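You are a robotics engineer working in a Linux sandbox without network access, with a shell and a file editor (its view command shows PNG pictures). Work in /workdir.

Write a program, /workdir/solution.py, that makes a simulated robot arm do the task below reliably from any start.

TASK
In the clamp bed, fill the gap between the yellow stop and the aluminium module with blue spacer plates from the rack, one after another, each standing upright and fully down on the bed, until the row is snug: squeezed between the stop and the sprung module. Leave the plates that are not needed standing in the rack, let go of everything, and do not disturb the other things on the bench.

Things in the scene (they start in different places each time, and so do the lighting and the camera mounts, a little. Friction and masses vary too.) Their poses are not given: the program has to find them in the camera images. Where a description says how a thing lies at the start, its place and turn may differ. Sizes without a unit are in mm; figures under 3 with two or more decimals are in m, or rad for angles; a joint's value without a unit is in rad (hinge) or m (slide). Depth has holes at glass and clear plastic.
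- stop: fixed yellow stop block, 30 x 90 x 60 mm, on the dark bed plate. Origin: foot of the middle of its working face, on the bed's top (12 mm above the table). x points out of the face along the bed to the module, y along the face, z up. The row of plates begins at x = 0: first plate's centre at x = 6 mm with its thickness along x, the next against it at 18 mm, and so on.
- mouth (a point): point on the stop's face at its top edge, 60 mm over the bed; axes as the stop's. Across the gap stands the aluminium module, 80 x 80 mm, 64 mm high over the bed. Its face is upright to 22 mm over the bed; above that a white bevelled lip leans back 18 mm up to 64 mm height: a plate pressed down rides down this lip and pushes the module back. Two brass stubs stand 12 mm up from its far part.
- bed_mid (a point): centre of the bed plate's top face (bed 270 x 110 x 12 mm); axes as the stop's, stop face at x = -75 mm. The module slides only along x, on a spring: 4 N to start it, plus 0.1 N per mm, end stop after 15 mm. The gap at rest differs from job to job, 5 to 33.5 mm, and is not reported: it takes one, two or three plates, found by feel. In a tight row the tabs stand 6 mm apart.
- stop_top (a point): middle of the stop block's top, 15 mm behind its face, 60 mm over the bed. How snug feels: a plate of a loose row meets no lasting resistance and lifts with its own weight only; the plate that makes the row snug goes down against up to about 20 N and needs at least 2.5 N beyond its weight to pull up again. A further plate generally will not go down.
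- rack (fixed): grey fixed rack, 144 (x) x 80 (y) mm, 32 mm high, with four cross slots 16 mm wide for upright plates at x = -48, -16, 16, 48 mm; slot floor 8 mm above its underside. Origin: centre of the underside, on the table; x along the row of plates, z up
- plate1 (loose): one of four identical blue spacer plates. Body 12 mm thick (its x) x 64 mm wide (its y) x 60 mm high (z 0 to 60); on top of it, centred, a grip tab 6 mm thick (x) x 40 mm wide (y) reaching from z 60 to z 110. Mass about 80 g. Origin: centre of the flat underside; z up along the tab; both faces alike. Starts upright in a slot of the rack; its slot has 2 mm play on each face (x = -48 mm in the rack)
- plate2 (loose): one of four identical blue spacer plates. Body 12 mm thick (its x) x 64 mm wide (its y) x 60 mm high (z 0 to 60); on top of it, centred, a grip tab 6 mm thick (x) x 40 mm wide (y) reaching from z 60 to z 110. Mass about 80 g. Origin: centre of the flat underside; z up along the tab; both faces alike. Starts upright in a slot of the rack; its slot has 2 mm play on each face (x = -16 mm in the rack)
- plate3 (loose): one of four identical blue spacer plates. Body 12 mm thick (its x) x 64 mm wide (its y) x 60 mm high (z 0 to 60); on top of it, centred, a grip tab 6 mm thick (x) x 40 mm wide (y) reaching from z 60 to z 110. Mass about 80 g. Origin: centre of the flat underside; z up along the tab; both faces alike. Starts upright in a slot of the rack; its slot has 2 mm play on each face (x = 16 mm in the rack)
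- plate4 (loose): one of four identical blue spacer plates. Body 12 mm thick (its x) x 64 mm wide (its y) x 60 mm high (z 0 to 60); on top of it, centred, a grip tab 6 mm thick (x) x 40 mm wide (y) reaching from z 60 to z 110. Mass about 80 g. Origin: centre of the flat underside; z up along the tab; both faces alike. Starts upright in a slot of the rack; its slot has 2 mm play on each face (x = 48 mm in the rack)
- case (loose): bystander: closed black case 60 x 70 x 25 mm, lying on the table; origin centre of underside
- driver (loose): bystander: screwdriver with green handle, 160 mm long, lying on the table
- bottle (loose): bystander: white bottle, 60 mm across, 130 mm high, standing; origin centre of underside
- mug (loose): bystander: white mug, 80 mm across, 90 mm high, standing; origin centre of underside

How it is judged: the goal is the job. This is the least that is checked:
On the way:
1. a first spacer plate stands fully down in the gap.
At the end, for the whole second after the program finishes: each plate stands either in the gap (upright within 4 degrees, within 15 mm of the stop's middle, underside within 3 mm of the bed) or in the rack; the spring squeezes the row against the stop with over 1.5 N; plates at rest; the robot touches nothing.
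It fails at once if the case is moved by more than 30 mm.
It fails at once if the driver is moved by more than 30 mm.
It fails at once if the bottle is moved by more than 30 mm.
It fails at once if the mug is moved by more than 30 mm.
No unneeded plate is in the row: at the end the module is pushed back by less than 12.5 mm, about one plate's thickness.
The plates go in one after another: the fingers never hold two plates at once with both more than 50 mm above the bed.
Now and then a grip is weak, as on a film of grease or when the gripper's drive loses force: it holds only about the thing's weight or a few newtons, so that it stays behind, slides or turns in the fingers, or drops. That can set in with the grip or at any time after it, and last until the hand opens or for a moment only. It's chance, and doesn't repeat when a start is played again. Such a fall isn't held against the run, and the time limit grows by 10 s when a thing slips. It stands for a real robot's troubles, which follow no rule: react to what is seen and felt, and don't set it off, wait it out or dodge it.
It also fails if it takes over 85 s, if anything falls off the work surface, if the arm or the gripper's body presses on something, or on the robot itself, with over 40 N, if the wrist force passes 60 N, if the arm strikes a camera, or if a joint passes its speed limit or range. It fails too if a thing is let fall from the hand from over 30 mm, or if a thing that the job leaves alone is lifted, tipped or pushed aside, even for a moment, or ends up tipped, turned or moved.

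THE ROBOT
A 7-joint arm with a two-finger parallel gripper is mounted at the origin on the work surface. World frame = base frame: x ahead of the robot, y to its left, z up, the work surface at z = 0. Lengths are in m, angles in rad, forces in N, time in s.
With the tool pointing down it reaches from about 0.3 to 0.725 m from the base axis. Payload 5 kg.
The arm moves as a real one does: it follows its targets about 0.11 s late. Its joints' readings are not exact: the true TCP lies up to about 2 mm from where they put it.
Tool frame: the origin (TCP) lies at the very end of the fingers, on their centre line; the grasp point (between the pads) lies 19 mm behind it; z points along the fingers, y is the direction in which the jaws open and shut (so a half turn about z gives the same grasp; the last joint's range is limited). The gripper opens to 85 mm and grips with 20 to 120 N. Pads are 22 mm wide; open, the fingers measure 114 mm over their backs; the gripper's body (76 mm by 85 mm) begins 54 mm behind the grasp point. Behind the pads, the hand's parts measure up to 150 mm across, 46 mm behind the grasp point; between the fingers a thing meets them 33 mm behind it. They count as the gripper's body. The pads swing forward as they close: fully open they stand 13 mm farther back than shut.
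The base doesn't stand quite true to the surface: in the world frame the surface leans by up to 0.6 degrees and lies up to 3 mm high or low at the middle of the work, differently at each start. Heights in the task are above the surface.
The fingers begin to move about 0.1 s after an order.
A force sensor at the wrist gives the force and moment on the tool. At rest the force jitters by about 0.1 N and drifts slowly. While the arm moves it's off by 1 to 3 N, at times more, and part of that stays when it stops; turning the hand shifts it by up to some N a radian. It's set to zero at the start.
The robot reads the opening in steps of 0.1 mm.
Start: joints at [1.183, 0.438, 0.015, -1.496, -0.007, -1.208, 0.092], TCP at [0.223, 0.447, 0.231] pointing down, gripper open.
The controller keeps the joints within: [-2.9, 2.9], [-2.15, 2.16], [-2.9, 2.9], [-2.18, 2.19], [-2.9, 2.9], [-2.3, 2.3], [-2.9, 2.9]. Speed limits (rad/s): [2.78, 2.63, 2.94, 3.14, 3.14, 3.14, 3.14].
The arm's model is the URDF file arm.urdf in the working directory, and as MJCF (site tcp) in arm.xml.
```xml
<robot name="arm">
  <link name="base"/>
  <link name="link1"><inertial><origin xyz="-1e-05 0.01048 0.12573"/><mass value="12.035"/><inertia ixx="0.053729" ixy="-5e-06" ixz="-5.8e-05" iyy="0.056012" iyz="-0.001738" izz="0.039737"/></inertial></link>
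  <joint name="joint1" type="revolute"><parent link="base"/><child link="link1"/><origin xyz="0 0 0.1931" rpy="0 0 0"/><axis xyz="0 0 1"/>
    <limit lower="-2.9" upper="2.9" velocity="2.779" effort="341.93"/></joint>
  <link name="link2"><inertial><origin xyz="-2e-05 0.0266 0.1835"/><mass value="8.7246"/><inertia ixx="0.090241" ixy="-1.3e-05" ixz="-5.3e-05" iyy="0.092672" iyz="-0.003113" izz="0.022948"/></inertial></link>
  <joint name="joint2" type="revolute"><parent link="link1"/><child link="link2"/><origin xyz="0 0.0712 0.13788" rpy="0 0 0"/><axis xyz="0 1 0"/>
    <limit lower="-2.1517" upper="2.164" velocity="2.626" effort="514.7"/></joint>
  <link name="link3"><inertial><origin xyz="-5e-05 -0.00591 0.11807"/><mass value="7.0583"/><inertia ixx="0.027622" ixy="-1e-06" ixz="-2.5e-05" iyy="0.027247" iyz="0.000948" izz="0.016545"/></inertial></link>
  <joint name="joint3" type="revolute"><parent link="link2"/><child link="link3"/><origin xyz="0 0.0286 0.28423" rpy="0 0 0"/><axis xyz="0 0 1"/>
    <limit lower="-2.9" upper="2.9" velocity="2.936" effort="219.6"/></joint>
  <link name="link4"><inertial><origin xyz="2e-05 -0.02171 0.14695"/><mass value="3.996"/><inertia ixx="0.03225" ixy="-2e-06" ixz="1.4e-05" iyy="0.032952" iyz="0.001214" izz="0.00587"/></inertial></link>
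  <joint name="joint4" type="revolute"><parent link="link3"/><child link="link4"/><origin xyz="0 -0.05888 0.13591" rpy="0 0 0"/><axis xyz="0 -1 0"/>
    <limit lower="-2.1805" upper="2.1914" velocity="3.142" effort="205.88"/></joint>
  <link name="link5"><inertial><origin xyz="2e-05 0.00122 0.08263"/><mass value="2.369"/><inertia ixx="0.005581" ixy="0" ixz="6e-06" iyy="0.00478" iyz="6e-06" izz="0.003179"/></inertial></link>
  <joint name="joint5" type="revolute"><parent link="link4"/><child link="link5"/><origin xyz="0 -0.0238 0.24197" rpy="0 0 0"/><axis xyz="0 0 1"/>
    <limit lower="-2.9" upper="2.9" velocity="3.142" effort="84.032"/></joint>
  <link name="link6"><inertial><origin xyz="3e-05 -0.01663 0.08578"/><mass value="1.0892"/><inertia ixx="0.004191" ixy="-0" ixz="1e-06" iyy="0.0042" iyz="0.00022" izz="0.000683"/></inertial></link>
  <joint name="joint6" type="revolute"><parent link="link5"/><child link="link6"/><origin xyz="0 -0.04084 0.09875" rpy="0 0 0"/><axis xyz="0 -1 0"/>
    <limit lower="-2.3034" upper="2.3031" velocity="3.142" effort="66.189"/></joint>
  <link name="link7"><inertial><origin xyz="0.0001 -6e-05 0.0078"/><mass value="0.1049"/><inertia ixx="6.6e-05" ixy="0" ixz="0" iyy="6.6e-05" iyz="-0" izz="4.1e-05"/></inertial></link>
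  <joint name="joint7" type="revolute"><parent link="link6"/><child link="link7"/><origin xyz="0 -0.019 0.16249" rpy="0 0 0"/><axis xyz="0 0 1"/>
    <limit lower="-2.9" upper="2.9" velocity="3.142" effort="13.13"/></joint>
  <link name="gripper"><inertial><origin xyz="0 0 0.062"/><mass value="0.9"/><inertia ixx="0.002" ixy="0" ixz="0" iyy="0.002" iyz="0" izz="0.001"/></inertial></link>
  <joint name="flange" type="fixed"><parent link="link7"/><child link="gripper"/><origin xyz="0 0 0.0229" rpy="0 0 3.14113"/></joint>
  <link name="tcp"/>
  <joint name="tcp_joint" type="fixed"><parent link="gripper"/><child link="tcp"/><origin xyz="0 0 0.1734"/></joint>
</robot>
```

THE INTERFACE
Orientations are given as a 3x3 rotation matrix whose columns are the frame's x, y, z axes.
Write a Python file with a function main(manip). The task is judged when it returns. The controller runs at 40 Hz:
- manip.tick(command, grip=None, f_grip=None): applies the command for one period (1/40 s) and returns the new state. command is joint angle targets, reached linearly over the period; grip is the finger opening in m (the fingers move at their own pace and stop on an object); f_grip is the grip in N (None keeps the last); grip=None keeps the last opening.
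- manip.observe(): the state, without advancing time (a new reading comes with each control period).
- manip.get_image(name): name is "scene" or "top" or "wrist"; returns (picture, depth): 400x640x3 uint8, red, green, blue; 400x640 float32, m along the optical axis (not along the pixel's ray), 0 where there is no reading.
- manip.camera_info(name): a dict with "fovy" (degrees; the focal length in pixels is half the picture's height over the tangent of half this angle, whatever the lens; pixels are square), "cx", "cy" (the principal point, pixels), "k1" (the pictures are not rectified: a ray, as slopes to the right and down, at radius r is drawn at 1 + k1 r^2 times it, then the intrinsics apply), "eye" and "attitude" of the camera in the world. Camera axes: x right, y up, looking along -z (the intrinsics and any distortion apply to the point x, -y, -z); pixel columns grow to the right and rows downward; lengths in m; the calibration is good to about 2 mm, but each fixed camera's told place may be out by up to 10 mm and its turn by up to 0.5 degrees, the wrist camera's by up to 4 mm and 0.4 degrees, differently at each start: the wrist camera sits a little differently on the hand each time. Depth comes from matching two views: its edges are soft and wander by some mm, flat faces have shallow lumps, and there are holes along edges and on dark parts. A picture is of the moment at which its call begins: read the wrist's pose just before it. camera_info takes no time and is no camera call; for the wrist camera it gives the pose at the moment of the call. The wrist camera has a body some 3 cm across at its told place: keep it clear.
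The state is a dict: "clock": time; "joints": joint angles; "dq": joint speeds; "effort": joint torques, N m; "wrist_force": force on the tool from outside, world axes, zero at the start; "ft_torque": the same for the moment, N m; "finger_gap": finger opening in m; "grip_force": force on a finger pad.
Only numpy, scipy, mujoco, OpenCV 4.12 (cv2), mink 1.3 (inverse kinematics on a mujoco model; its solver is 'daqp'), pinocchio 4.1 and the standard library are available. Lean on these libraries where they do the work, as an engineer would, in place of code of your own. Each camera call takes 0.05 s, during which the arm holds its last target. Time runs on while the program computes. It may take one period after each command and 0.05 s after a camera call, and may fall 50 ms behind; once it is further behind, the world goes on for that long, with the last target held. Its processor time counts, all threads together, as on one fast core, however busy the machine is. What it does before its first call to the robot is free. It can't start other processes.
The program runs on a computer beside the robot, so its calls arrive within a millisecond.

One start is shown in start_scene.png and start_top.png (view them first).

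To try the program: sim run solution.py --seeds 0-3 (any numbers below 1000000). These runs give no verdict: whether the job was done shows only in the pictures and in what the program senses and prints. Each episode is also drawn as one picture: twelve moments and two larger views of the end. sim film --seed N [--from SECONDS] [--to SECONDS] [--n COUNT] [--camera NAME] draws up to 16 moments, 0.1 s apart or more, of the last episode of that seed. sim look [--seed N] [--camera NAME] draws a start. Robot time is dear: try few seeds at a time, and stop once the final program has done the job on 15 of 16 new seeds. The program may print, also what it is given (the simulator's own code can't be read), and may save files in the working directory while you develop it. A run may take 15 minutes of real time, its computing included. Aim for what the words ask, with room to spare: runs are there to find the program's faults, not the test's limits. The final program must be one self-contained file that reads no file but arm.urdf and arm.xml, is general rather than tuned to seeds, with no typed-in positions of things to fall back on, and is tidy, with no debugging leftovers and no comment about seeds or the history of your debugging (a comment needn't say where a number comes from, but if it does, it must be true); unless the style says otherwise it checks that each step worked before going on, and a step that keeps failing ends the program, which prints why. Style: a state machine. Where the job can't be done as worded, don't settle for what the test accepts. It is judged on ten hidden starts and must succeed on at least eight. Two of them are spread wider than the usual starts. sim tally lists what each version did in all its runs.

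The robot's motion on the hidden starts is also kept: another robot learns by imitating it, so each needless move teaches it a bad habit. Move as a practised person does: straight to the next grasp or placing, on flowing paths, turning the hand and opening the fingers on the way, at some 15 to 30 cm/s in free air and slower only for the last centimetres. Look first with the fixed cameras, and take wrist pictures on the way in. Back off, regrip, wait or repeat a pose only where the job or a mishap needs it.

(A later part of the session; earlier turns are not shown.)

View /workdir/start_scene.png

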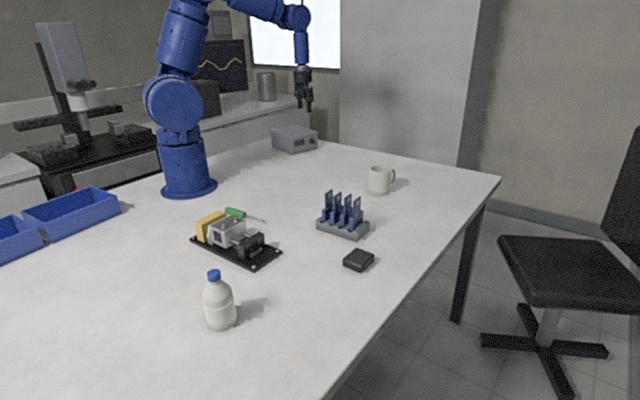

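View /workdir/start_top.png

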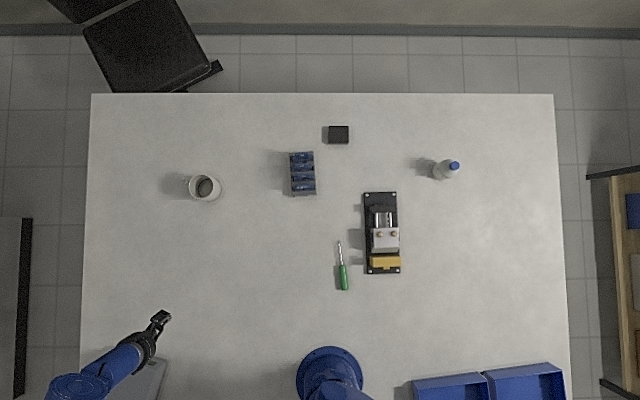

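```bash
cd /workdir; cat > solution.py <<'E'
"""Fill the gap of the clamp bed with spacer plates until the row is snug.

A plate is gripped across the width of its tab, with the pads set a little towards the
module so that they miss the neighbouring tab. The top camera finds the stop and the rack;
wrist pictures taken on the way in refine them and show how the plate sits in the hand.
The row is snug when a plate is felt to ride on the module and the module then stays back.

States:    survey > fetch > grip > carry > insert > release > fetch ... > finish
Mishaps:   search > pick > grip > carry | insert | stand_up

Poses are 4x4 matrices in the world frame. Lengths are in m, forces in N, times in s.
"""
from collections import Counter, deque

import cv2
import mink
import mujoco
import numpy as np
from scipy.spatial import cKDTree
from scipy.spatial.transform import Rotation

cv2.setNumThreads(1)
inv = np.linalg.inv
norm = np.linalg.norm

# The things. A box is (centre, half sizes) in the thing's own frame.
PLATE = [((0, 0, 0.030), (0.006, 0.032, 0.030)), ((0, 0, 0.085), (0.003, 0.020, 0.025))]
STOP = [((-0.015, 0, 0.030), (0.015, 0.045, 0.030))]
SLOTS = (-0.048, -0.016, 0.016, 0.048)
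SLOT_FLOOR = 0.008
FULL_RACK = [((0, 0, 0.016), (0.072, 0.040, 0.016))] + [
    (np.add(centre, (x, 0, SLOT_FLOOR)), half) for x in SLOTS for centre, half in PLATE]
THICKNESS = 0.012
PLATE_HEIGHT = 0.110
TAB_WIDTH = 0.040
BODY_WIDTH = 0.064
BED_TOP = 0.012
STOP_HEIGHT = 0.060
MODULE_HEIGHT = 0.064
LIP_LEAN = 0.018
STUB_HEIGHT = 0.076
STUB_SETBACK = 0.060        # of the brass stubs from the module's face
STUB_SPACING = 0.0435

# The hand.
PAD_HALF_WIDTH = 0.011
PAD_MARK = -0.019           # tool z behind which 90 % of an open pad's last stretch is seen
TAB_OPENING = 0.062
FULL_OPENING = 0.085
GRIP_FORCE = 60.0
PAD_OFFSET = 0.005          # of the pads' middle from the tab's, towards the module
GRIP_HEIGHT = 0.080         # of the fingertips over the plate's underside

# The motion.
DT = 1 / 40
FAST, STEADY, SLOW, PRESS, CREEP = 0.28, 0.16, 0.08, 0.045, 0.006
EMPTY_HEIGHT = 0.180        # of the fingertips over the table, travelling
CARRY_HEIGHT = 0.155        # of the plate's underside over the table, travelling
ROW_PLAY = 0.0004           # left between a plate and the row for the spring to close
FREE_AIR_FORCE = 22.0
JAM_FORCE = 36.0

DOWN = np.diag([1.0, -1.0, -1.0, 1.0])
UP = np.array([0.0, 0.0, 1.0])


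class Failure(Exception):
    """The job cannot go on."""


class Dropped(Exception):
    """The plate has left the fingers."""


class Blocked(Exception):
    """The hand has met more force than the move allows."""


# ---------------------------------------------------------------- geometry

def shift(x=0.0, y=0.0, z=0.0):
    pose = np.eye(4)
    pose[:3, 3] = x, y, z
    return pose


def turn(x=0.0, y=0.0, z=0.0):
    pose = np.eye(4)
    pose[:3, :3] = cv2.Rodrigues(np.array([x, y, z], float))[0]
    return pose


def frame(origin, x_axis, z_axis=UP):
    """The pose with this z axis whose x axis comes nearest to x_axis."""
    z = np.asarray(z_axis) / norm(z_axis)
    y = np.cross(z, x_axis)
    y /= norm(y)
    pose = shift(*origin)
    pose[:3, :3] = np.column_stack([np.cross(y, z), y, z])
    return pose


def local(pose, points):
    return (points - pose[:3, 3]) @ pose[:3, :3]


def world(pose, points):
    return points @ pose[:3, :3].T + pose[:3, 3]


def at_height(pose, z):
    return shift(z=z - pose[2, 3]) @ pose


def lean(pose):
    """The angle of a pose's z axis from the vertical."""
    return np.arccos(np.clip(pose[2, 2], -1, 1))


def seated(pose, table, height):
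    """The pose made level with the table and put at height over it."""
    pose = inv(table) @ pose
    return table @ frame((*pose[:2, 3], height), pose[:3, 0])


def facing(pose, direction):
    """The pose or its half turn about z, whichever has its x axis on the side of direction."""
    return pose if pose[:3, 0] @ direction >= 0 else pose @ turn(z=np.pi)


def between(start, goal, part):
    swing = Rotation.from_matrix(goal[:3, :3] @ start[:3, :3].T).as_rotvec()
    pose = turn(*part * swing) @ start
    pose[:3, 3] = (1 - part) * start[:3, 3] + part * goal[:3, 3]
    return pose


def thinned(points, count):
    return points[np.linspace(0, len(points) - 1, min(count, len(points))).astype(int)]


def distance_to(boxes, pose, points):
    """Each point's distance from the nearest of the boxes; 0 inside one."""
    points = local(pose, points)
    squares = [np.maximum(np.abs(points - centre) - half, 0) ** 2 @ np.ones(3) for centre, half in boxes]
    return np.sqrt(np.min(squares, axis=0))


def visible_faces(boxes, eye):
    """The faces of the boxes that look towards eye, as flat boxes: centres, half sizes."""
    centres, halves = np.array(boxes).transpose(1, 0, 2)
    normals = np.vstack([np.eye(3), -np.eye(3)])[:, None]
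    centres, halves = centres + normals * halves, halves * (normals == 0)
    seen = (normals * (eye - centres)).sum(axis=2) > 0
    return centres[seen], halves[seen]


def misses(faces, points):
    """The vector to each point from the nearest spot on the faces."""
    centres, halves = faces
    away = points[:, None] - centres
    away -= away.clip(-halves, halves)
    return away[np.arange(len(points)), np.einsum("nfk,nfk->nf", away, away).argmin(axis=1)]


def scan(boxes, pose, points, eye, moves):
    """The pose after that one of the moves which brings the boxes' faces nearest the points."""
    faces = visible_faces(boxes, local(pose, eye))
    points = local(pose, thinned(points, 120))
    return pose @ min(moves, key=lambda move: norm(misses(faces, local(move, points)), axis=1).clip(0, 0.006).mean()
                      + 0.003 * norm(move[:3, 3]))


def fit_boxes(boxes, pose, points, eye, free=(0, 1, 2, 3, 4, 5), reach=0.004, rounds=7):
    """Robust ICP: move the boxes' faces that look towards eye onto the points.

    free lists what may change: shifts (0-2) along and turns (3-5) about the pose's axes.
    reach is about how far off the first pose may be.
    Returns the fitted pose and the share of the points that lie on it.
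    """
    free = list(free)
    faces = visible_faces(boxes, local(pose, eye))
    points = thinned(points, 450)
    for scale in np.geomspace(reach, 0.001, rounds):
        inside = local(pose, points)
        away = misses(faces, inside)
        distances = norm(away, axis=1) + 1e-9
        away /= distances[:, None]
        pivot = inside.mean(axis=0)
        jacobian = np.hstack([away, np.cross(inside - pivot, away) / 0.03])[:, free]
        weighted = jacobian.T / (1 + (distances / scale) ** 2) ** 2
        twist = np.zeros(6)
        twist[free] = np.linalg.solve(weighted @ jacobian + 0.3 * np.eye(len(free)), weighted @ distances)
        pose = pose @ shift(*(pivot + twist[:3])) @ turn(*twist[3:] / 0.03) @ shift(*-pivot)
    return pose, np.mean(distances < 0.002)


def densest(points, radius, least):
    """The largest group of points within radius of their middle, or None if smaller than least."""
    if len(points) < least:
        return None
    starts = thinned(points, 100)
    middle = starts[cKDTree(points).query_ball_point(starts, radius, return_length=True).argmax()]
    for _ in range(3):
        group = points[norm(points - middle, axis=1) < radius]
        middle = group.mean(axis=0)
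    return group if len(group) >= least else None


def principal_axes(points):
    """Rows: the directions of least to greatest spread."""
    return np.linalg.eigh(np.cov(points.T))[1].T


# ---------------------------------------------------------------- vision

class View:
    """One picture as a point cloud in the world frame, with its blue and yellow parts marked."""

    rays = {}

    def __init__(self, manip, name, correction=0.0):
        self.name = name
        self.info = manip.camera_info(name)
        picture, self.depth = manip.get_image(name)
        self.eye = self.info["eye"] + correction
        self.pose = shift(*self.eye)
        self.pose[:3, :3] = self.info["attitude"]
        self.focal = self.depth.shape[0] / 2 / np.tan(np.radians(self.info["fovy"]) / 2)
        if name not in self.rays:
            self.rays[name] = self.undistorted_rays()
        relief = cv2.morphologyEx(self.depth, cv2.MORPH_GRADIENT, np.ones((3, 3), np.uint8))
        self.valid = (self.depth > 0) & (relief < 0.06 * self.depth)
        colours = cv2.cvtColor(cv2.blur(picture, (3, 3)), cv2.COLOR_RGB2HSV)
        self.blue = cv2.inRange(colours, (98, 55, 22), (128, 255, 255)) > 0
        self.yellow = cv2.inRange(colours, (10, 80, 40), (36, 255, 255)) > 0

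    def undistorted_rays(self):
        rows, columns = np.indices(self.depth.shape, dtype=np.float32).reshape(2, -1)
        right, up = (columns - self.info["cx"]) / self.focal, (self.info["cy"] - rows) / self.focal
        stretch = 1.0
        for _ in range(3):
            stretch = 1 + self.info["k1"] * (right ** 2 + up ** 2) / stretch ** 2
        return np.column_stack([right / stretch, up / stretch, -np.ones_like(rows)])

    def points(self, mask=True, every=1):
        chosen = np.flatnonzero(self.valid & mask)[::every]
        return world(self.pose, self.rays[self.name][chosen] * self.depth.ravel()[chosen, None])

    def project(self, points):
        """The row and column of the picture's pixel nearest to each point, and its depth."""
        x, y, z = local(self.pose, points).T
        scale = self.focal / -z * (1 + self.info["k1"] * (x ** 2 + y ** 2) / z ** 2)
        rows = np.rint(self.info["cy"] - scale * y).astype(int).clip(0, self.depth.shape[0] - 1)
        columns = np.rint(self.info["cx"] + scale * x).astype(int).clip(0, self.depth.shape[1] - 1)
        return rows, columns, -z

    def within(self, pose, low, high, mask=True):
        """The points between two corners that are given in the frame pose."""
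        corners = np.array(np.meshgrid(*zip(low, high))).reshape(3, -1).T
        rows, columns, _ = self.project(world(pose, corners))
        window = np.zeros_like(self.valid)
        window[rows.min():rows.max() + 1, columns.min():columns.max() + 1] = True
        points = self.points(window & mask)
        inside = local(pose, points)
        return points[((inside > low) & (inside < high)).all(axis=1)]

    def sees_through(self, plate):
        """The share of a supposed plate in whose place the camera sees something farther away."""
        samples = np.array([(0, y, z) for y in (-0.014, 0, 0.014) for z in np.linspace(0.005, 0.105, 15)])
        rows, columns, depths = self.project(world(plate, samples))
        return np.mean(self.depth[rows, columns] > depths + 0.004)


def on_bench(points):
    """The points over the part of the bench that the arm can work on."""
    radius = np.hypot(points[:, 0], points[:, 1])
    return points[(radius > 0.22) & (radius < 0.9) & (points[:, 0] > 0.16) & (np.abs(points[:, 2]) < 0.16)]


def find_table(view):
    """A frame in the table's surface, with z along its normal."""
    points = on_bench(view.points(every=53))
    design = np.column_stack([points[:, :2], np.ones(len(points))])
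    plane = np.zeros(3)
    for band in (0.03, 0.01, 0.004, 0.003):
        near = np.abs(design @ plane - points[:, 2]) < band
        plane = np.linalg.lstsq(design[near], points[near, 2], rcond=None)[0]
    return frame((0, 0, plane[2]), (1, 0, 0), (-plane[0], -plane[1], 1))


def find_mount_error(view, tool, opening):
    """What to add to the wrist camera's told place, in the tool frame, to see the open pads true."""
    x, y, z = local(tool, view.points(view.depth < 0.18)).T
    pads = (z > -0.045) & (z < -0.022)
    inner = pads & (np.abs(x) < 0.005) & (np.abs(np.abs(y) - opening / 2) < 0.006)
    if min(np.sum(inner & (y > 0)), np.sum(inner & (y < 0))) < 30:
        raise Failure("the wrist camera does not see the pads")
    middle = (np.median(y[inner & (y > 0)]) + np.median(y[inner & (y < 0)])) / 2
    outward = np.abs(y - middle) - opening / 2
    side = np.median(x[pads & (np.abs(outward - 0.003) < 0.002) & (x > 0.004)])
    last_stretch = (np.abs(outward) < 0.001) & (np.abs(x - side + PAD_HALF_WIDTH) < 0.006) & (z > -0.035)
    return np.array([PAD_HALF_WIDTH - side, -middle, PAD_MARK - np.percentile(z[last_stretch], 90)])


def spot_stop(view, table):
    """The stop's rough pose from above, or None: a yellow top with the module's top before it."""
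    yellow = local(table, on_bench(view.points(view.yellow)))
    top = densest(yellow[np.abs(yellow[:, 2] - BED_TOP - STOP_HEIGHT) < 0.007], 0.055, 60)
    if top is None:
        return None
    middle = frame((*top[:, :2].mean(axis=0), BED_TOP), (*principal_axes(top[:, :2])[0], 0))
    middle = table @ middle
    module = view.within(middle, (-0.11, -0.04, MODULE_HEIGHT - 0.005), (0.11, 0.04, MODULE_HEIGHT + 0.005),
                         ~view.yellow)
    if len(module) < 60:
        return None
    return facing(middle, np.median(module, axis=0) - middle[:3, 3]) @ shift(x=0.015)


def slide_rack(view, rack):
    """Slide a rough pose of the full rack onto what is seen there; returns it and those points."""
    points = view.within(rack, (-0.1, -0.06, 0.02), (0.1, 0.06, 0.124))
    if len(points) < 150:
        return None, points
    for axis in np.eye(3)[:2]:
        rack = scan(FULL_RACK, rack, points, view.eye,
                    [shift(*step * axis) for step in np.arange(-0.024, 0.025, 0.004)])
    return rack, points


def spot_rack(view, table):
    """The rack's rough pose from above, or None: blue plates in a row at the slots' pitch."""
    blue = local(table, on_bench(view.points(view.blue)))
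    group = densest(blue[(blue[:, 2] > 0.04) & (blue[:, 2] < 0.122)], 0.075, 60)
    if group is None:
        return None
    angles = np.radians(np.arange(-90, 90, 1.0))
    directions = np.column_stack([np.cos(angles), np.sin(angles), 0 * angles])
    beats = np.exp(2j * np.pi * (group @ directions.T) / (SLOTS[1] - SLOTS[0])).sum(axis=0)
    rack = table @ frame((*group[:, :2].mean(axis=0), 0), directions[np.abs(beats).argmax()])
    return slide_rack(view, rack)[0]


def locate_rack(view, rough):
    """The pose of the full rack from a wrist picture, or None."""
    rack, points = slide_rack(view, seated(rough, find_table(view), 0))
    if rack is None:
        return None
    rack, share = fit_boxes(FULL_RACK, rack, points, view.eye, (0, 1, 5), 0.005)
    return rack if share > 0.6 else None


def find_module(view, stop):
    """The middle of the module's face as (x, y) in the stop's frame, by its two stubs, or None."""
    for mask in (view.yellow, ~view.blue):
        tops = view.within(stop, (0.045, -0.055, STUB_HEIGHT - 0.003), (0.125, 0.055, STUB_HEIGHT + 0.004), mask)
        tops = local(stop, tops)[:, :2]
        if len(tops) < 60:
            continue
        left = tops[:, 1] > tops[:, 1].mean()
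        stubs = np.array([tops[left].mean(axis=0), tops[~left].mean(axis=0)])
        if abs(norm(stubs[0] - stubs[1]) - STUB_SPACING) < 0.002:
            return stubs.mean(axis=0) - (STUB_SETBACK, 0)
    return None


def locate_stop(view, rough):
    """The stop's pose from a wrist picture in which a plate may hide much of it, or None."""
    stop = seated(rough, find_table(view), BED_TOP)
    points = view.within(stop, (-0.06, -0.075, 0.035), (0.03, 0.075, 0.063), view.yellow)
    if len(points) < 150:
        return None
    stop = stop @ shift(x=np.percentile(local(stop, points)[:, 0], 95))
    module = find_module(view, stop)
    if module is None:
        return None
    stop, share = fit_boxes(STOP, stop @ shift(y=module[1]), points, view.eye, (0, 5))
    return stop if share > 0.7 else None


def locate_row_end(view, expected):
    """The frame of the upright face, the stop's or a plate's, that is near expected; or None."""
    points = view.within(expected, (-0.006, -0.028, 0.004), (0.005, 0.028, 0.055))
    if len(points) < 100:
        return None
    end, share = fit_boxes(STOP, expected, points, view.eye, (0, 5))
    return end if share > 0.7 else None


def plate_near(view, expected, others=()):
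    """The pose of the plate that is about at expected, perhaps slid or turned at its tab; or None."""
    points = thinned(view.within(expected, (-0.04, -0.036, -0.03), (0.04, 0.036, 0.135), view.blue), 900)
    for other in others:
        points = points[distance_to(PLATE, other, points) > 0.003]
    if len(points) < 120:
        return None
    slides = [shift(z=z) for z in np.arange(-0.028, 0.025, 0.004)]
    for swing in np.radians([0, 10, -10, 22, -22]):
        guess = expected @ shift(z=0.095) @ turn(y=swing) @ shift(z=-0.095)
        plate, share = fit_boxes(PLATE, scan(PLATE, guess, points, view.eye, slides), points, view.eye)
        if share > 0.75 and view.sees_through(plate) < 0.1:
            return plate
    return None


def plate_among(view, points):
    """The pose of a plate that stands, leans or lies in any way among these points, or None."""
    thin, middling, long = principal_axes(points)
    across = np.r_[principal_axes(points[:, :2])[1], 0]
    attitudes = [(thin, sign * axis) for axis in (long, middling) for sign in (1, -1)]
    attitudes += [(np.cross(across, UP), UP), (across, UP)]
    best, best_score = None, 0.55
    for x_axis, z_axis in attitudes:
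        guess = frame((0, 0, 0), x_axis, z_axis)
        low, high = np.percentile(local(guess, points), [2, 98], axis=0)
        x, y, _ = (low + high) / 2
        for z in (low[2], high[2] - PLATE_HEIGHT):
            plate, _ = fit_boxes(PLATE, guess @ shift(x, y, z), points, view.eye, reach=0.015, rounds=10)
            plate, share = fit_boxes(PLATE, plate, points, view.eye)
            score = share - 2 * view.sees_through(plate)
            if score > best_score:
                best, best_score = plate, score
    return best


# ---------------------------------------------------------------- motion

class Arm:
    """Streams tool poses to the robot and watches the grip and the wrist force.

    An aim runs along straight legs at constant speed. The robot is given the aim's moving
    average, which rounds the corners and ramps the speed.
    """

    WINDOW = np.hanning(17)[1:-1] / np.hanning(17).sum()
    SETTLING = len(WINDOW) * DT
    TURN_RATE = 1.2
    JOINT_RATE = 2.0
    LEAST_RADIUS = 0.32
    # How far each joint's target is led, in the way it moves, to make up for friction.
    FRICTION_LEAD = np.array([0.003, 0.004, 0.004, 0.0035, 0.002, 0.004, 0.001])

    def __init__(self, manip):
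        self.manip = manip
        self.state = manip.observe()
        self.model = mujoco.MjModel.from_xml_path("arm.xml")
        self.data = mujoco.MjData(self.model)
        self.joints = self.state["joints"].copy()
        self.direction = np.zeros(7)
        self.solver = mink.Configuration(self.model, self.joints)
        self.reach = mink.FrameTask("tcp", "site", position_cost=1.0, orientation_cost=0.3)
        self.posture = mink.PostureTask(self.model, cost=[0, 0, 1e-3, 0, 0, 0, 0])
        self.posture.set_target(np.zeros(7))
        self.limits = [mink.ConfigurationLimit(self.model, min_distance_from_limits=0.05)]
        self.trail = deque(maxlen=len(self.WINDOW))
        self.halt(self.tool)
        self.opening = None
        self.held_width = None
        self.force_limit = FREE_AIR_FORCE

    def forward(self, joints):
        self.data.qpos[:] = joints
        mujoco.mj_kinematics(self.model, self.data)
        pose = shift(*self.data.site("tcp").xpos)
        pose[:3, :3] = self.data.site("tcp").xmat.reshape(3, 3)
        return pose

    def inverse(self, pose, joints):
        self.solver.update(joints)
        self.reach.set_target(mink.SE3.from_matrix(pose))
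        for _ in range(2):
            step = mink.solve_ik(self.solver, [self.reach, self.posture], 1.0, "daqp", 1e-5, limits=self.limits)
            self.solver.integrate_inplace(step, 1.0)
        return self.solver.q

    def can_follow(self, poses):
        """Whether the joints can take the tool smoothly from its aim through these poses."""
        joints = self.joints
        for start, goal in zip([self.aim, *poses], poses):
            for part in np.linspace(0, 1, 13)[1:]:
                pose = between(start, goal, part)
                last, joints = joints, self.inverse(pose, joints)
                if np.abs(joints - last).max() > 0.45 or np.abs(self.forward(joints) - pose).max() > 0.01:
                    return False
        return True

    @property
    def tool(self):
        return self.forward(self.state["joints"])

    @property
    def force(self):
        return self.state["wrist_force"]

    def halt(self, pose=None):
        """Give up the rest of the move and stay at pose, by default the last one commanded."""
        self.aim = self.command = self.command if pose is None else pose
        self.trail.extend([self.aim] * self.trail.maxlen)

    def step(self):
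        self.trail.append(self.aim)
        mean = np.tensordot(self.WINDOW, np.array(self.trail), 1)
        self.command = frame(mean[:3, 3], mean[:3, 0], mean[:3, 2])
        move = self.inverse(self.command, self.joints) - self.joints
        move /= max(1.0, np.abs(move).max() / (self.JOINT_RATE * DT))
        self.joints = self.joints + move
        self.direction = np.clip(self.direction + move / 0.0005, -1, 1)
        self.state = self.manip.tick(self.joints + self.FRICTION_LEAD * self.direction,
                                     grip=self.opening, f_grip=GRIP_FORCE)
        if self.held_width is not None and self.state["finger_gap"] < self.held_width - 0.008:
            raise Dropped
        if norm(self.force) > self.force_limit:
            raise Blocked

    def go(self, goal, speed, until=lambda: False):
        """Run the aim to goal; the arm is still on its way then. Returns whether until ended it."""
        start = self.aim
        swing = Rotation.from_matrix(goal[:3, :3] @ start[:3, :3].T).magnitude()
        duration = max(norm(goal[:3, 3] - start[:3, 3]) / speed, swing / self.TURN_RATE)
        least = min(self.LEAST_RADIUS, norm(start[:2, 3]), norm(goal[:2, 3]))
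        for part in np.linspace(0, 1, max(1, round(duration / DT)) + 1)[1:]:
            self.aim = between(start, goal, part)
            self.aim[:2, 3] *= max(1.0, least / norm(self.aim[:2, 3]))
            self.step()
            if until():
                return True
        return False

    def wait(self, seconds, until=lambda: False):
        """Let the arm close in on its aim. Returns whether until ended the wait."""
        for _ in range(round(seconds / DT)):
            self.step()
            if until():
                return True
        return False

    def cross_to(self, goal, clear):
        """Rise straight to the height clear, then curve over to goal at goal's height."""
        if self.aim[2, 3] < clear:
            self.go(at_height(self.aim, clear), FAST)
        climb = goal[2, 3] - self.aim[2, 3]
        span = norm(goal[:2, 3] - self.aim[:2, 3])
        if 0 < climb < span:
            self.go(at_height(between(self.aim, goal, climb / span), goal[2, 3]), FAST)
        self.go(goal, FAST)

    def open(self, opening):
        """Open the fingers and wait until they are clear of what they held."""
        self.opening, self.held_width, self.force_limit = opening, None, np.inf
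        if not self.wait(1.0, lambda: self.state["finger_gap"] > opening - 0.012):
            raise Failure("the fingers do not open")
        self.force_limit = FREE_AIR_FORCE


def hand_boxes(opening):
    """The hand, the wrist camera and the wrist in the tool frame, with a margin."""
    fingers = [((0, side * (opening / 2 + 0.007), -0.028), (0.011, 0.008, 0.021)) for side in (1, -1)]
    return fingers + [((0, 0, -0.080), (0.024, 0.078, 0.028)), ((0, 0, -0.135), (0.048, 0.048, 0.065)),
                      ((0.065, 0, -0.143), (0.027, 0.027, 0.027)), ((0, 0, -0.290), (0.060, 0.060, 0.100))]


# ---------------------------------------------------------------- the job

TAB_GRASP = shift(x=PAD_OFFSET, z=GRIP_HEIGHT) @ DOWN       # the tool in the plate's frame


class Job:
    """The state machine. Each state is a method that returns the next state."""

    TRIES = 5

    def __init__(self, manip):
        self.manip = manip
        self.arm = Arm(manip)
        self.spare = {}             # poses of the plates in the rack, by slot
        self.row = []               # poses of the plates that are down in the gap
        self.plate = None           # pose of the plate being worked on, when last let go or seen
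        self.grasp = None           # the tool in that plate's frame
        self.width = TAB_WIDTH      # of the part gripped
        self.rack_seen = self.stop_seen = False
        self.rest = None            # x of the module's face before it is pushed
        self.felt = False           # whether the plate being inserted has pushed on the module
        self.setbacks = Counter()

    def run(self):
        state = self.survey
        while state is not None:
            try:
                state = state()
            except Dropped:
                self.setback("the plate slipped from the fingers")
                state = self.search
            except Blocked:
                self.setback("the hand was blocked")
                state = self.back_off

    # ---- helpers

    def report(self, text):
        print(f"{self.arm.state['clock']:5.1f} s  {text}")

    def setback(self, what):
        self.report(what)
        self.setbacks[what] += 1
        if self.setbacks[what] >= self.TRIES:
            raise Failure(f"{what}, {self.TRIES} times")

    def look(self):
        self.arm.state = self.manip.observe()
        return View(self.manip, "wrist", self.arm.tool[:3, :3] @ self.mount_error)

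    def look_until(self, find, what):
        """What find makes of a picture taken on the move or, failing that, of one taken at rest."""
        while True:
            view = self.look()
            found = find(view)
            if found is not None:
                return view, found
            self.setback(f"{what} was not made out")
            self.arm.wait(Arm.SETTLING)

    @property
    def held(self):
        """The pose of the plate in the hand."""
        return self.arm.tool @ inv(self.grasp)

    def update_grasp(self, view):
        """Measure how the plate sits in the hand."""
        plate = plate_near(view, self.held, self.row)
        if plate is not None:
            self.grasp = inv(plate) @ self.arm.tool
        elif view.sees_through(self.held) > 0.8:
            raise Dropped

    def grasp_fits_row(self):
        """Whether the plate hangs straight enough, and the pads will miss the neighbouring tab."""
        pad_edge = world(self.grasp, np.array([(-PAD_HALF_WIDTH, 0, 0), (-PAD_HALF_WIDTH, 0, -0.03)]))
        return lean(self.grasp @ DOWN) < np.radians(12) and (not self.row or pad_edge[:, 0].min() > -0.0085)

    def row_end(self):
        """Where the free face of the row should be; the stop's frame while the row is empty."""
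        x = local(self.stop, self.row[-1][:3, 3])[0] + THICKNESS / 2 if self.row else 0
        return self.stop @ shift(x)

    def in_place(self, plate):
        """Whether a plate stands upright in the gap at the end of the row, at whatever height."""
        plate = inv(self.row_end()) @ plate
        x, y, z = plate[:3, 3]
        return (lean(plate) < np.radians(3) and abs(plate[0, 0]) > np.cos(np.radians(4))
                and abs(x - THICKNESS / 2) < 0.0025 and abs(y) < 0.008 and z < 0.05)

    def touch_down(self, surface, watch=lambda: None):
        """Lower the held plate the last millimetres to the pose surface; whether it met something."""
        recent = deque([self.arm.force[2]], maxlen=8)

        def touched():
            watch()
            recent.append(self.arm.force[2])
            return local(surface, self.held[:3, 3])[2] < 0.002 and recent[-1] > np.median(recent) + 3

        met = (self.arm.go(surface @ shift(z=0.002) @ self.grasp, PRESS, touched)
               or self.arm.go(surface @ shift(z=-0.004) @ self.grasp, CREEP, touched))
        self.arm.halt()
        return met

    # ---- states

    def survey(self):
        """Find the stop and the rack with the top camera, and calibrate the wrist camera."""
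        view = View(self.manip, "top")
        self.table = find_table(view)
        self.stop, self.rack = spot_stop(view, self.table), spot_rack(view, self.table)
        if self.stop is None or self.rack is None:
            self.setback("the stop or the rack was not found")
            return self.survey
        self.overview, self.overview_table = view, self.table
        self.overview_rack = self.rack = facing(self.rack, self.stop[:3, 0])
        self.spare = {x: self.rack @ shift(x, 0, SLOT_FLOOR) for x in SLOTS}
        self.mount_error = find_mount_error(View(self.manip, "wrist"), self.arm.tool, self.arm.state["finger_gap"])
        return self.fetch

    def fetch(self):
        """Go to the plate in the rack that is nearest the gap."""
        if len(self.spare) + len(self.row) < len(SLOTS):
            return self.search
        if len(self.spare) < 2:
            raise Failure("three plates have not made the row snug")
        slot = min(self.spare, key=lambda x: norm(self.spare[x][:3, 3] - self.stop[:3, 3]))
        self.grasp, self.width, self.arm.opening = TAB_GRASP, TAB_WIDTH, TAB_OPENING
        hover = at_height(self.spare[slot] @ self.grasp, self.rack[2, 3] + EMPTY_HEIGHT)
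        self.arm.cross_to(hover, self.stop[2, 3] + PLATE_HEIGHT + 0.025)
        if not self.rack_seen:
            _, self.rack = self.look_until(lambda view: locate_rack(view, self.rack), "the rack")
            self.spare = {x: self.rack @ shift(x, 0, SLOT_FLOOR) for x in SLOTS}
            self.rack_seen = True
        self.plate = self.spare.pop(slot)
        self.arm.go(self.plate @ shift(z=0.068) @ self.grasp, FAST)
        self.arm.go(self.plate @ shift(z=0.010) @ self.grasp, STEADY)
        self.arm.go(self.plate @ self.grasp, SLOW)
        self.arm.wait(Arm.SETTLING - 0.05)
        return self.grip

    def grip(self):
        """Close the fingers and check that the plate is between them."""
        arm = self.arm
        gaps = deque(maxlen=3)

        def closed():
            gaps.append(arm.state["finger_gap"])
            return len(gaps) == 3 and np.ptp(gaps) < 0.0004 and gaps[-1] < self.width + 0.004

        arm.opening, arm.force_limit = 0.0, 45.0
        arm.wait(1.0, closed)
        if abs(gaps[-1] - self.width) > 0.004:
            self.setback("the fingers missed the plate")
            return self.search
        arm.held_width = gaps[-1]
        self.grasp = inv(self.plate) @ arm.tool
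        self.grasp[1, 3] = 0
        if self.width == BODY_WIDTH:
            return self.stand_up
        if self.stop_seen and self.in_place(self.plate):
            self.end = self.row_end()
            return self.insert
        return self.carry

    def carry(self):
        """Lift the plate, take it over the gap and line it up with the end of the row."""
        arm = self.arm
        self.felt = False

        def over_gap(end, height):
            return end @ shift(x=THICKNESS / 2 + 0.003, z=height) @ self.grasp

        arm.go(self.held @ shift(z=0.03) @ self.grasp, FAST)
        arm.go(shift(z=0.035) @ arm.aim, FAST)
        arm.force_limit = FREE_AIR_FORCE
        arm.cross_to(over_gap(self.row_end(), CARRY_HEIGHT - BED_TOP), self.rack[2, 3] + 0.12 + self.grasp[2, 3])
        if self.stop_seen:
            view = self.look()
        else:
            view, self.stop = self.look_until(lambda view: locate_stop(view, self.stop), "the stop")
            self.stop_seen = True
        self.update_grasp(view)
        if not self.grasp_fits_row():
            self.setback("the plate has turned in the fingers")
            return self.stand_up
        arm.go(over_gap(self.row_end(), 0.125), FAST)
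        arm.go(over_gap(self.row_end(), 0.088), STEADY)

        view, self.end = self.look_until(lambda view: locate_row_end(view, self.row_end()), "the end of the row")
        self.update_grasp(view)
        if not self.row:
            self.stop = self.end
        module = find_module(view, self.stop)
        if module is not None and self.rest is None:
            self.rest = module[0]
            self.report(f"the gap is about {self.rest * 1000:.1f} mm")
        return self.insert

    def insert(self):
        """Lower the plate along the row and down the module's lip onto the bed, feeling for the spring."""
        arm = self.arm
        seat = self.end @ shift(x=THICKNESS / 2 + ROW_PLAY)
        room = 0.0 if self.rest is None else self.rest - local(self.stop, self.end[:3, 3])[0] - THICKNESS
        entry = np.clip((room + LIP_LEAN) / 2, 0.002, 0.0035) - ROW_PLAY
        samples = []

        def height():
            return local(seat, self.held[:3, 3])[2]

        def feel():
            samples.append((height(), arm.force @ seat[:3, 2], arm.state["ft_torque"] @ seat[:3, 1]))

        arm.force_limit = JAM_FORCE
        if height() > STOP_HEIGHT:
            arm.go(seat @ shift(x=entry, z=0.070) @ self.grasp, STEADY, feel)
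            arm.go(seat @ shift(x=entry, z=0.054) @ self.grasp, SLOW, feel)
            arm.go(seat @ shift(z=0.042) @ self.grasp, SLOW, feel)
            if -0.002 < room < 0.002:
                # The row may end up barely snug: measure the module at rest from close by.
                arm.go(seat @ shift(z=0.025) @ self.grasp, PRESS, feel)
                module = find_module(self.look(), self.stop)
                self.rest = self.rest if module is None else module[0]
        self.touch_down(seat, feel)

        heights, pushes, moments = np.array(samples).T
        free, low = (heights > 0.062) & (heights < 0.085), (heights > 0.003) & (heights < 0.02)
        if free.any() and low.any():
            drag = np.median(pushes[low]) - np.median(pushes[free])
            side_moment = np.median(moments[low]) - np.median(moments[free])
            self.felt = drag > 1.5 or side_moment > 0.25
            self.report(f"plate {len(self.row) + 1} went down against {drag:.1f} N and {side_moment:.2f} N m")
        self.plate = self.held
        return self.release

    def release(self):
        """Let go, check that the plate is down, and see whether the module stays pushed back."""
        self.arm.open(TAB_OPENING)
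        view = self.look()
        plate = plate_near(view, self.plate, self.row)
        if plate is None or not self.in_place(plate):
            self.setback("the plate does not stand in the row")
            return self.search
        height = local(self.stop, plate[:3, 3])[2]
        if height > 0.0017:
            self.setback("the plate is not fully down")
            self.plate = plate
            return self.pick
        self.row.append(plate)
        module = find_module(view, self.stop)
        if module is None or self.rest is None:
            return self.finish if self.felt else self.fetch
        pushed = module[0] - self.rest
        self.report(f"plate {len(self.row)} stands {height * 1000:.1f} mm over the bed; "
                    f"the module is {pushed * 1000:.2f} mm back")
        fills_gap = len(self.row) * THICKNESS > self.rest - 0.001
        if fills_gap and pushed > (0.00035 if self.felt else 0.001):
            return self.finish
        return self.fetch

    def finish(self):
        """Take the hand clear of the row."""
        self.arm.go(at_height(self.arm.aim, self.stop[2, 3] + PLATE_HEIGHT + 0.04), STEADY)
        self.arm.wait(Arm.SETTLING + 0.1)
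        self.report(f"done: the row of {len(self.row)} is snug")
        return None

    # ---- states for mishaps

    def back_off(self):
        """Retreat from an obstacle, then start the interrupted step again."""
        arm = self.arm
        arm.halt(arm.tool @ shift(z=-0.004))
        arm.force_limit = np.inf
        arm.go(arm.aim @ shift(z=-0.010), SLOW)
        arm.wait(0.2)
        arm.force_limit = JAM_FORCE
        if arm.held_width is not None:
            self.update_grasp(self.look())
            return self.carry if self.width == TAB_WIDTH else self.stand_up
        return self.search if len(self.spare) + len(self.row) < len(SLOTS) else self.fetch

    def stray_points(self, view, margin):
        """Blue points that belong neither to the plates in place nor to what else is blue here."""
        points = thinned(on_bench(view.points(view.blue)), 6000)
        points = points[local(self.table, points)[:, 2] < 0.145]
        fixtures = self.first_seen(self.overview.blue)
        fixtures = fixtures[distance_to(FULL_RACK, self.rack, fixtures) > 0.015]
        if len(fixtures):
            points = points[cKDTree(fixtures).query(points, distance_upper_bound=0.025)[0] > 0.025]
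        for plate in [*self.spare.values(), *self.row]:
            points = points[distance_to(PLATE, plate, points) > margin]
        return points

    def first_seen(self, mask):
        """What the top camera saw on the bench at the start, lined up with the wrist camera's findings."""
        points = on_bench(self.overview.points(mask))
        points = points[local(self.overview_table, points)[:, 2] > 0.008]
        return points + self.rack[:3, 3] - self.overview_rack[:3, 3]

    def search(self):
        """Look for the plate that is neither in the rack nor in the row."""
        arm = self.arm
        arm.wait(0.0)
        arm.opening, arm.held_width = TAB_OPENING, None
        arm.aim = arm.command
        if arm.state["grip_force"] > 1 or arm.tool[2, 3] < self.rack[2, 3] + 0.125:
            arm.open(FULL_OPENING if self.width == BODY_WIDTH else TAB_OPENING)
        arm.force_limit = FREE_AIR_FORCE
        level = frame(arm.aim[:3, 3], self.stop[:3, 0]) @ DOWN
        lookout = self.rack[2, 3] + 0.2
        if arm.aim[2, 3] < lookout:
            arm.go(at_height(arm.aim, lookout), FAST)
        arm.go(at_height(level, arm.aim[2, 3]), FAST)
        arm.wait(Arm.SETTLING + 0.2)

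        for attempt in range(4):
            view = self.look()
            self.table = find_table(view)
            self.review_row(view)
            group = densest(self.stray_points(view, 0.004), 0.075, 150)
            if group is not None:
                middle = group.mean(axis=0)
                if attempt or norm(middle[:2] - arm.aim[:2, 3]) < 0.07:
                    self.plate = plate_among(view, group)
                    if self.plate is not None:
                        self.scene = view
                        return self.pick
            else:
                groups = [densest(self.stray_points(View(self.manip, name), 0.02), 0.075, 30)
                          for name in ("scene", "top")]
                groups = [group for group in groups if group is not None]
                middle = max(groups, key=len).mean(axis=0) if groups else self.plate[:3, 3]
            vantage = frame((*middle[:2], lookout), self.stop[:3, 0]) @ shift(-0.02, 0.04 * (0, 1, -1, 0)[attempt])
            arm.go(vantage @ DOWN, FAST)
            arm.wait(Arm.SETTLING + 0.1)
        raise Failure("the lost plate was not found")

    def review_row(self, view):
        """Take the last plate off the books if it is seen to be gone from its place in the row."""
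        if self.row and norm(self.row[-1][:2, 3] - view.eye[:2]) < 0.2 and view.sees_through(self.row[-1]) > 0.3:
            self.row.pop()

    def obstacles(self, view, plate):
        """A test of whether boxes at a pose keep clear of everything but the plate."""
        near = view.points(view.depth > 0.16, every=5)
        near = near[distance_to(PLATE, plate, near) > 0.004]
        near = near[distance_to(hand_boxes(self.arm.state["finger_gap"]), self.arm.tool, near) > 0.01]
        earlier = self.first_seen(True)
        earlier = earlier[distance_to(FULL_RACK, self.rack, earlier) > 0.012]
        known = [world(other, np.array([(0, y, z) for y in (-0.02, 0, 0.02) for z in (0.06, 0.085, 0.11)]))
                 for other in [*self.spare.values(), *self.row]]
        points = np.vstack([near, earlier, *known])
        tree = cKDTree(points[local(self.table, points)[:, 2] > 0.005])

        def clear(boxes, pose):
            return all(np.sum(distance_to([box], pose, tree.data[
                tree.query_ball_point(world(pose, np.array(box[0])), norm(box[1]))]) == 0) < 4 for box in boxes)
        return clear

    def grasps_for(self, plate):
        """Ways to grip a stray plate, best first, as (the tool in the plate's frame, width gripped)."""
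        if lean(plate) < np.radians(45):
            yield TAB_GRASP, TAB_WIDTH
            yield shift(z=GRIP_HEIGHT + 0.012) @ DOWN, TAB_WIDTH
        for degrees in (45, 55, 35, 65):
            for side in (1, -1):
                slant = side * np.radians(degrees)
                # The pads' leading corner stops 3.5 mm short of the plate's far face.
                depth = (0.0025 - PAD_HALF_WIDTH * np.cos(slant)) / abs(np.sin(slant)) + 0.005
                for half_turn in (0, np.pi):
                    yield shift(z=0.042) @ turn(y=slant) @ DOWN @ shift(z=depth) @ turn(z=half_turn), BODY_WIDTH

    def pick(self):
        """Go to a plate that is not in its slot: by the tab if that points up, else aslant by the body."""
        arm = self.arm
        self.report(f"the plate leans by {np.degrees(lean(self.plate)):.0f} degrees")
        if lean(self.plate) < np.radians(45):
            self.plate = facing(self.plate, self.stop[:3, 0])
        if self.stop_seen and self.in_place(self.plate):
            self.grasp, self.width, route = TAB_GRASP, TAB_WIDTH, []
            if arm.aim[2, 3] > self.plate[2, 3] + PLATE_HEIGHT:
                route = [self.plate @ shift(z=0.06) @ TAB_GRASP]
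        else:
            self.grasp, self.width, route = self.plan_pick()
        arm.opening = TAB_OPENING if self.width == TAB_WIDTH else FULL_OPENING
        for pose in route:
            arm.go(pose, FAST)
        goal = self.plate @ self.grasp
        if route:
            arm.go(goal @ shift(z=-0.012), STEADY)
        arm.go(goal, PRESS)
        arm.wait(Arm.SETTLING)
        return self.grip

    def plan_pick(self):
        """The first grasp of the stray plate that is clear and within reach, and the way to it."""
        clear = self.clear = self.obstacles(self.scene, self.plate)
        for grasp, width in self.grasps_for(self.plate):
            goal = self.plate @ grasp
            hand = hand_boxes(TAB_OPENING if width == TAB_WIDTH else FULL_OPENING)
            near = goal @ shift(z=-0.06)
            over = at_height(near, max(near[2, 3], self.rack[2, 3] + 0.16))
            if (lean(goal @ DOWN) < np.radians(58)
                    and all(clear(hand, pose) for pose in (goal, between(goal, near, 0.5), near, between(near, over, 0.5)))
                    and self.arm.can_follow([over, near, goal])
                    and (width == TAB_WIDTH or self.plan_stand(grasp, [over, near, goal]) is not None)):
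                return grasp, width, [over, near]
        raise Failure("the lost plate lies where the hand cannot get at it")

    def plan_stand(self, grasp, route):
        """A free spot on which to stand the plate that is gripped at the route's end, or None."""
        start = route[-1]
        raised = at_height(start, max(start[2, 3], self.rack[2, 3] + 0.16))
        plate = start @ inv(grasp)
        upright = frame(start[:3, 3], np.cross(plate[:3, 1], UP))
        offsets = sorted(((x, y) for x in np.arange(-0.16, 0.17, 0.04) for y in np.arange(-0.16, 0.17, 0.04)), key=norm)
        room = [((0, 0, 0.08), (0.045, 0.065, 0.08))]
        for x, y in offsets:
            for swing in np.radians([0, 45, -45, 90, -90]):
                spot = seated(shift(x, y) @ upright @ turn(z=swing), self.table, 0)
                goal = spot @ grasp
                if (0.36 < norm(spot[:2, 3]) < 0.66 and spot[0, 3] > 0.25 and self.clear(room, spot)
                        and all(self.clear(hand_boxes(FULL_OPENING), goal @ shift(z=z)) for z in (0, -0.06))
                        and self.arm.can_follow([*route, raised, at_height(goal, raised[2, 3]), goal])):
                    return spot
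        return None

    def stand_up(self):
        """Turn the plate upright, stand it on the table and let go, to grip it afresh by the tab."""
        arm = self.arm
        if self.width == TAB_WIDTH:
            arm.wait(Arm.SETTLING)
            self.clear = self.obstacles(self.look(), self.held)
        spot = self.plan_stand(self.grasp, [arm.aim])
        if spot is None:
            raise Failure("there is no free spot on which to stand the plate")
        height = max(arm.aim[2, 3], self.rack[2, 3] + 0.16)
        arm.go(at_height(arm.aim, height), FAST)
        arm.force_limit = FREE_AIR_FORCE
        arm.go(at_height(spot @ self.grasp, height), FAST)
        arm.go(spot @ shift(z=0.05) @ self.grasp, STEADY)
        self.update_grasp(self.look())
        arm.go(spot @ shift(z=0.015) @ self.grasp, STEADY)
        arm.force_limit = JAM_FORCE
        self.touch_down(spot)
        self.plate = self.held
        arm.open(FULL_OPENING)
        arm.go(arm.aim @ shift(z=-0.06), STEADY)
        return self.search


def main(manip):
    try:
        Job(manip).run()
    except Failure as reason:
        print(f"stopped: {reason}")
E
cat > devtail.py <<'E'

_main=main
def main(manip):
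    import time,traceback
    m=Rec(manip); job=Job(m)
    for n in 'survey fetch grip carry insert release finish back_off search pick stand_up'.split():
        def wrap(f,n):
            def g(): m.tag=n; return f()
            return g
        setattr(job,n,wrap(getattr(job,n),n))
    try:
        if 'HOOK' in globals(): HOOK(job,m)
        job.run()
    except Failure as e: print('stopped:',e)
    except Exception: print(traceback.format_exc())
    t=np.array([l[3]['clock'] for l in m.log]); d=np.diff(t)
    print('stalls',[(m.log[i+1][0],round(t[i],1),round(d[i],2)) for i in np.flatnonzero(d>.08)])
    F={}
    for l in m.log: F[l[0]]=max(F.get(l[0],0),round(norm(l[3]['wrist_force']),1))
    print({k:float(v) for k,v in F.items()})
    m.save('r',stops=[job.stop],mount=job.mount_error,row=job.row)
E
cat > mk.sh <<'E'
cat solution.py rec.py devtail.py $1 | sed 's/round(t\[i\],1),round(d\[i\],2)/float(round(t[i],1)),float(round(d[i],2))/' > dev.py
E
cat > t5.py <<'E'
import pickle,glob,time,os
from solution import *
np.set_printoptions(precision=2,suppress=True,linewidth=170)
class M:
    def __init__(s,i,c,z): s.i,s.c,s.z=i,c,z
    def camera_info(s,n): return s.i
    def get_image(s,n): return s.c,s.z
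def pp(T): return None if T is None else np.r_[T[:3,3]*1000,Rotation.from_matrix(T[:3,:3]).as_euler('ZYX',degrees=True)]
m=mujoco.MjModel.from_xml_path('arm.xml');d=mujoco.MjData(m)
def fk(q):
    d.qpos[:]=q;mujoco.mj_kinematics(m,d);T=shift(*d.site_xpos[0]);T[:3,:3]=d.site_xmat[0].reshape(3,3);return T
def tm(f,*a):
    t=time.process_time(); r=f(*a); print('   [%s %d ms]'%(f.__name__,(time.process_time()-t)*1000),end=''); return r
if __name__=='__main__':
  for f in sorted(glob.glob('data/p0*'),key=os.path.getmtime):
    D=pickle.load(open(f,'rb')); v=tm(View,M(*D['top']),'top'); tb=find_table(v); print(pp(tm(spot_stop,v,tb)),pp(tm(spot_rack,v,tb)),find_mount_error(View(M(*D['wrist']),'wrist'),fk(D['s']['joints']),.0854)*1000)
  for f in sorted(glob.glob('data/p1*'),key=os.path.getmtime):
    D=pickle.load(open(f,'rb')); v=View(M(*D['top']),'top'); tb=find_table(v); st=spot_stop(v,tb); rk=spot_rack(v,tb)
    for tag,s,(p,R),i,c,z in D['pics'][1:]:
        v=View(M(i,c,z),'wrist')
        print(tag,pp(tm(locate_rack,v,rk) if 'rack' in tag else tm(locate_stop,v,st)))
  D=pickle.load(open('data/p2_4920085.pk','rb'));S=D['stops'][0]; v=View(M(*D['pics'][0][3:]),'top');st=spot_stop(v,find_table(v))
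  for tag,s,_,i,c,z in D['pics'][4:]:
    if 'grip' in tag: continue
    T=fk(s['joints']); v=tm(View,M(i,c,z),'wrist',T[:3,:3]@D['mount']); k='1' in tag
    p=tm(plate_near,v,T@inv(TAB_GRASP),[S@shift(.007,0,0)]*k); print(tag,p is not None and (pp(inv(S)@p),v.sees_through(p)))
    if 'carry' in tag:
        r=tm(locate_stop,v,st); e=tm(locate_row_end,v,S@shift(.012*k)); print(r is not None and pp(inv(S)@r),e is not None and pp(inv(S)@e),tm(find_module,v,S)*1000)
E
OMP_NUM_THREADS=1 OPENBLAS_NUM_THREADS=1 python t5.py
```

```text
   [View 51 ms]   [spot_stop 6 ms]   [spot_rack 22 ms][415.94 210.37  20.82 -16.36  -0.14   0.57] [ 562.26 -240.51    5.62  -21.     -0.1     0.58] [ 2.86 -0.17 -0.23]
   [View 4 ms]   [spot_stop 5 ms]   [spot_rack 22 ms][ 568.81 -196.64    8.41   21.29    0.44    0.6 ] [486.99 294.74   0.73  -7.     0.67   0.32] [1.52 3.09 0.98]
   [View 4 ms]   [spot_stop 4 ms]   [spot_rack 24 ms][ 558.51 -248.25   12.33    5.47   -0.52   -0.21] [460.32 206.62  -1.83 -15.    -0.56  -0.01] [-0.23  0.15  1.48]
   [View 4 ms]   [spot_stop 5 ms]   [spot_rack 21 ms][502.06 262.06  16.97 -19.34   0.25   0.36] [ 488.71 -193.03    1.61   12.      0.02    0.44] [ 2.21 -1.15  1.7 ]
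   [View 4 ms]   [spot_stop 5 ms]   [spot_rack 22 ms][ 510.42 -182.38    6.29   -6.04    0.13    0.53] [565.31 308.12  -1.19 -16.     0.22   0.49] [-2.74 -0.62 -1.09]
   [View 4 ms]   [spot_stop 5 ms]   [spot_rack 22 ms][474.14 276.22   6.49 -19.06   0.48  -0.22] [ 514.19 -217.12   -5.39  -18.      0.48   -0.21] [-0.48  0.31 -2.78]
   [locate_rack 38 ms]rack0.60 [ 480.11 -195.2     2.58   10.02    0.43    0.53]
   [locate_rack 41 ms]rack0.70 [ 479.22 -195.19    2.9    10.08    0.39    0.63]
   [locate_rack 39 ms]rack0.80 [ 478.44 -194.96    3.36    9.55    0.34    0.69]
   [locate_rack 35 ms]rackhi [ 478.18 -194.78    3.82    9.34    0.33    0.73]
   [locate_rack 36 ms]rackdn0.48 [ 478.21 -194.08    3.81    9.74    0.31    0.73]
   [locate_rack 39 ms]racklo [ 478.39 -194.08    3.62    9.52    0.31    0.74]
   [locate_stop 16 ms]bed0.50 [489.85 260.08  19.83 -18.82   0.54   0.47]
   [locate_stop 17 ms]bed0.60 [490.7  260.48  19.26 -18.96   0.49   0.44]
   [locate_stop 16 ms]bed0.70 [490.52 261.05  18.75 -19.27   0.44   0.42]
   [locate_stop 16 ms]bed0.80 [491.28 261.63  18.48 -19.13   0.41   0.42]
   [locate_stop 16 ms]bedhi [491.47 262.29  18.28 -18.86   0.37   0.42]
   [locate_stop 17 ms]bedlo [491.89 261.91  18.03 -19.01   0.37   0.42]
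   [locate_rack 41 ms]rack0.60 [492.43 280.12   1.22  -3.08   0.81  -0.24]
   [locate_rack 40 ms]rack0.70 [492.48 280.02   1.39  -3.59   0.82  -0.19]
   [locate_rack 34 ms]rack0.80 [493.09 282.55   1.53  -3.38   0.82  -0.15]
   [locate_rack 30 ms]rackhi [493.27 280.22   1.64  -3.56   0.8   -0.13]
   [locate_rack 31 ms]rackdn0.48 [493.37 279.69   1.69  -3.57   0.82  -0.13]
   [locate_rack 38 ms]racklo [493.58 280.07   1.61  -3.67   0.83  -0.13]
   [locate_stop 15 ms]bed0.50 [ 574.75 -213.36   12.98   18.29    0.83    0.24]
   [locate_stop 15 ms]bed0.60 [ 574.31 -214.85   12.92   18.35    0.84    0.27]
   [locate_stop 15 ms]bed0.70 [ 573.87 -215.44   12.94   17.43    0.84    0.28]
   [locate_stop 13 ms]bed0.80 [ 573.25 -216.17   12.96   17.92    0.85    0.32]
   [locate_stop 16 ms]bedhi [ 573.21 -216.37   13.02   18.08    0.84    0.33]
   [locate_stop 18 ms]bedlo [ 573.63 -216.12   12.95   18.22    0.85    0.34]
   [locate_rack 41 ms]rack0.60 [ 548.77 -241.25   -1.65  -17.65    0.19    0.11]
   [locate_rack 44 ms]rack0.70 [ 548.11 -240.19   -2.16  -17.87    0.27    0.16]
   [locate_rack 38 ms]rack0.80 [ 547.93 -240.11   -2.32  -17.65    0.31    0.2 ]
   [locate_rack 34 ms]rackhi [ 548.06 -239.67   -2.29  -18.25    0.33    0.22]
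   [locate_rack 33 ms]rackdn0.48 [ 548.32 -238.61   -2.28  -17.85    0.34    0.22]
   [locate_rack 35 ms]racklo [ 548.83 -238.06   -2.41  -17.88    0.32    0.22]
   [locate_stop 10 ms]bed0.50 None
   [locate_stop 14 ms]bed0.60 [402.35 213.15  12.45 -16.86   0.28   0.11]
   [locate_stop 16 ms]bed0.70 [402.44 211.6   12.49 -17.26   0.25   0.07]
   [locate_stop 15 ms]bed0.80 [402.18 212.55  12.6  -16.65   0.23   0.05]
   [locate_stop 16 ms]bedhi [401.86 212.69  12.7  -16.77   0.21   0.04]
   [locate_stop 17 ms]bedlo [402.7  212.86  12.49 -16.14   0.2    0.04]
   [View 4 ms]   [plate_near 13 ms]carry0:wrist (array([ 63.9 , -72.3 , 150.41,  -2.13,   0.25,   0.01]), np.float64(0.0))
   [locate_stop 16 ms]   [locate_row_end 8 ms]   [find_module 1 ms][ 0.06 -8.48  0.36 -0.   -0.    0.  ] [-0.09  0.    0.    0.1   0.    0.  ] [23.93 -9.32]
   [View 4 ms]   [plate_near 15 ms]carry0:wrist (array([ 14.81,  -0.36, 135.02,  -0.6 ,  -0.17,   0.86]), np.float64(0.0))
   [locate_stop 17 ms]   [locate_row_end 8 ms]   [find_module 1 ms][-0.07 -7.55  0.55 -0.46 -0.02 -0.04] [-0.05 -0.    0.   -0.44  0.    0.  ] [23.72 -8.4 ]
   [View 4 ms]   [plate_near 14 ms]hold0:wrist (array([ 8.34,  0.29, -0.05, -0.5 ,  0.36,  0.  ]), np.float64(0.0))
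   [View 4 ms]   [plate_near 13 ms]rel0:wrist (array([ 6.95,  1.56, -0.15, -0.32,  0.21, -0.18]), np.float64(0.0))
   [View 4 ms]   [plate_near 34 ms]rel0:wrist (array([ 6.87, -0.21,  0.2 , -0.14,  0.1 , -0.36]), np.float64(0.0))
   [View 4 ms]   [plate_near 14 ms]carry1:wrist (array([ 23.98,   2.99, 135.07,  -0.14,  -0.18,   1.19]), np.float64(0.0))
   [locate_stop 7 ms]   [locate_row_end 8 ms]   [find_module 1 ms]False [12.54 -0.    0.    0.13  0.    0.  ] [23.97 -8.14]
   [View 4 ms]   [plate_near 15 ms]hold1:wrist (array([18.77,  1.03,  0.11, -0.38,  1.27,  0.57]), np.float64(0.0))
   [View 4 ms]   [plate_near 14 ms]rel1:wrist (array([18.46,  1.54,  0.32, -0.68,  0.19,  0.35]), np.float64(0.0))
   [View 4 ms]   [plate_near 35 ms]rel1:wrist (array([18.42,  0.38,  0.38, -0.83,  0.09,  0.26]), np.float64(0.0))
```

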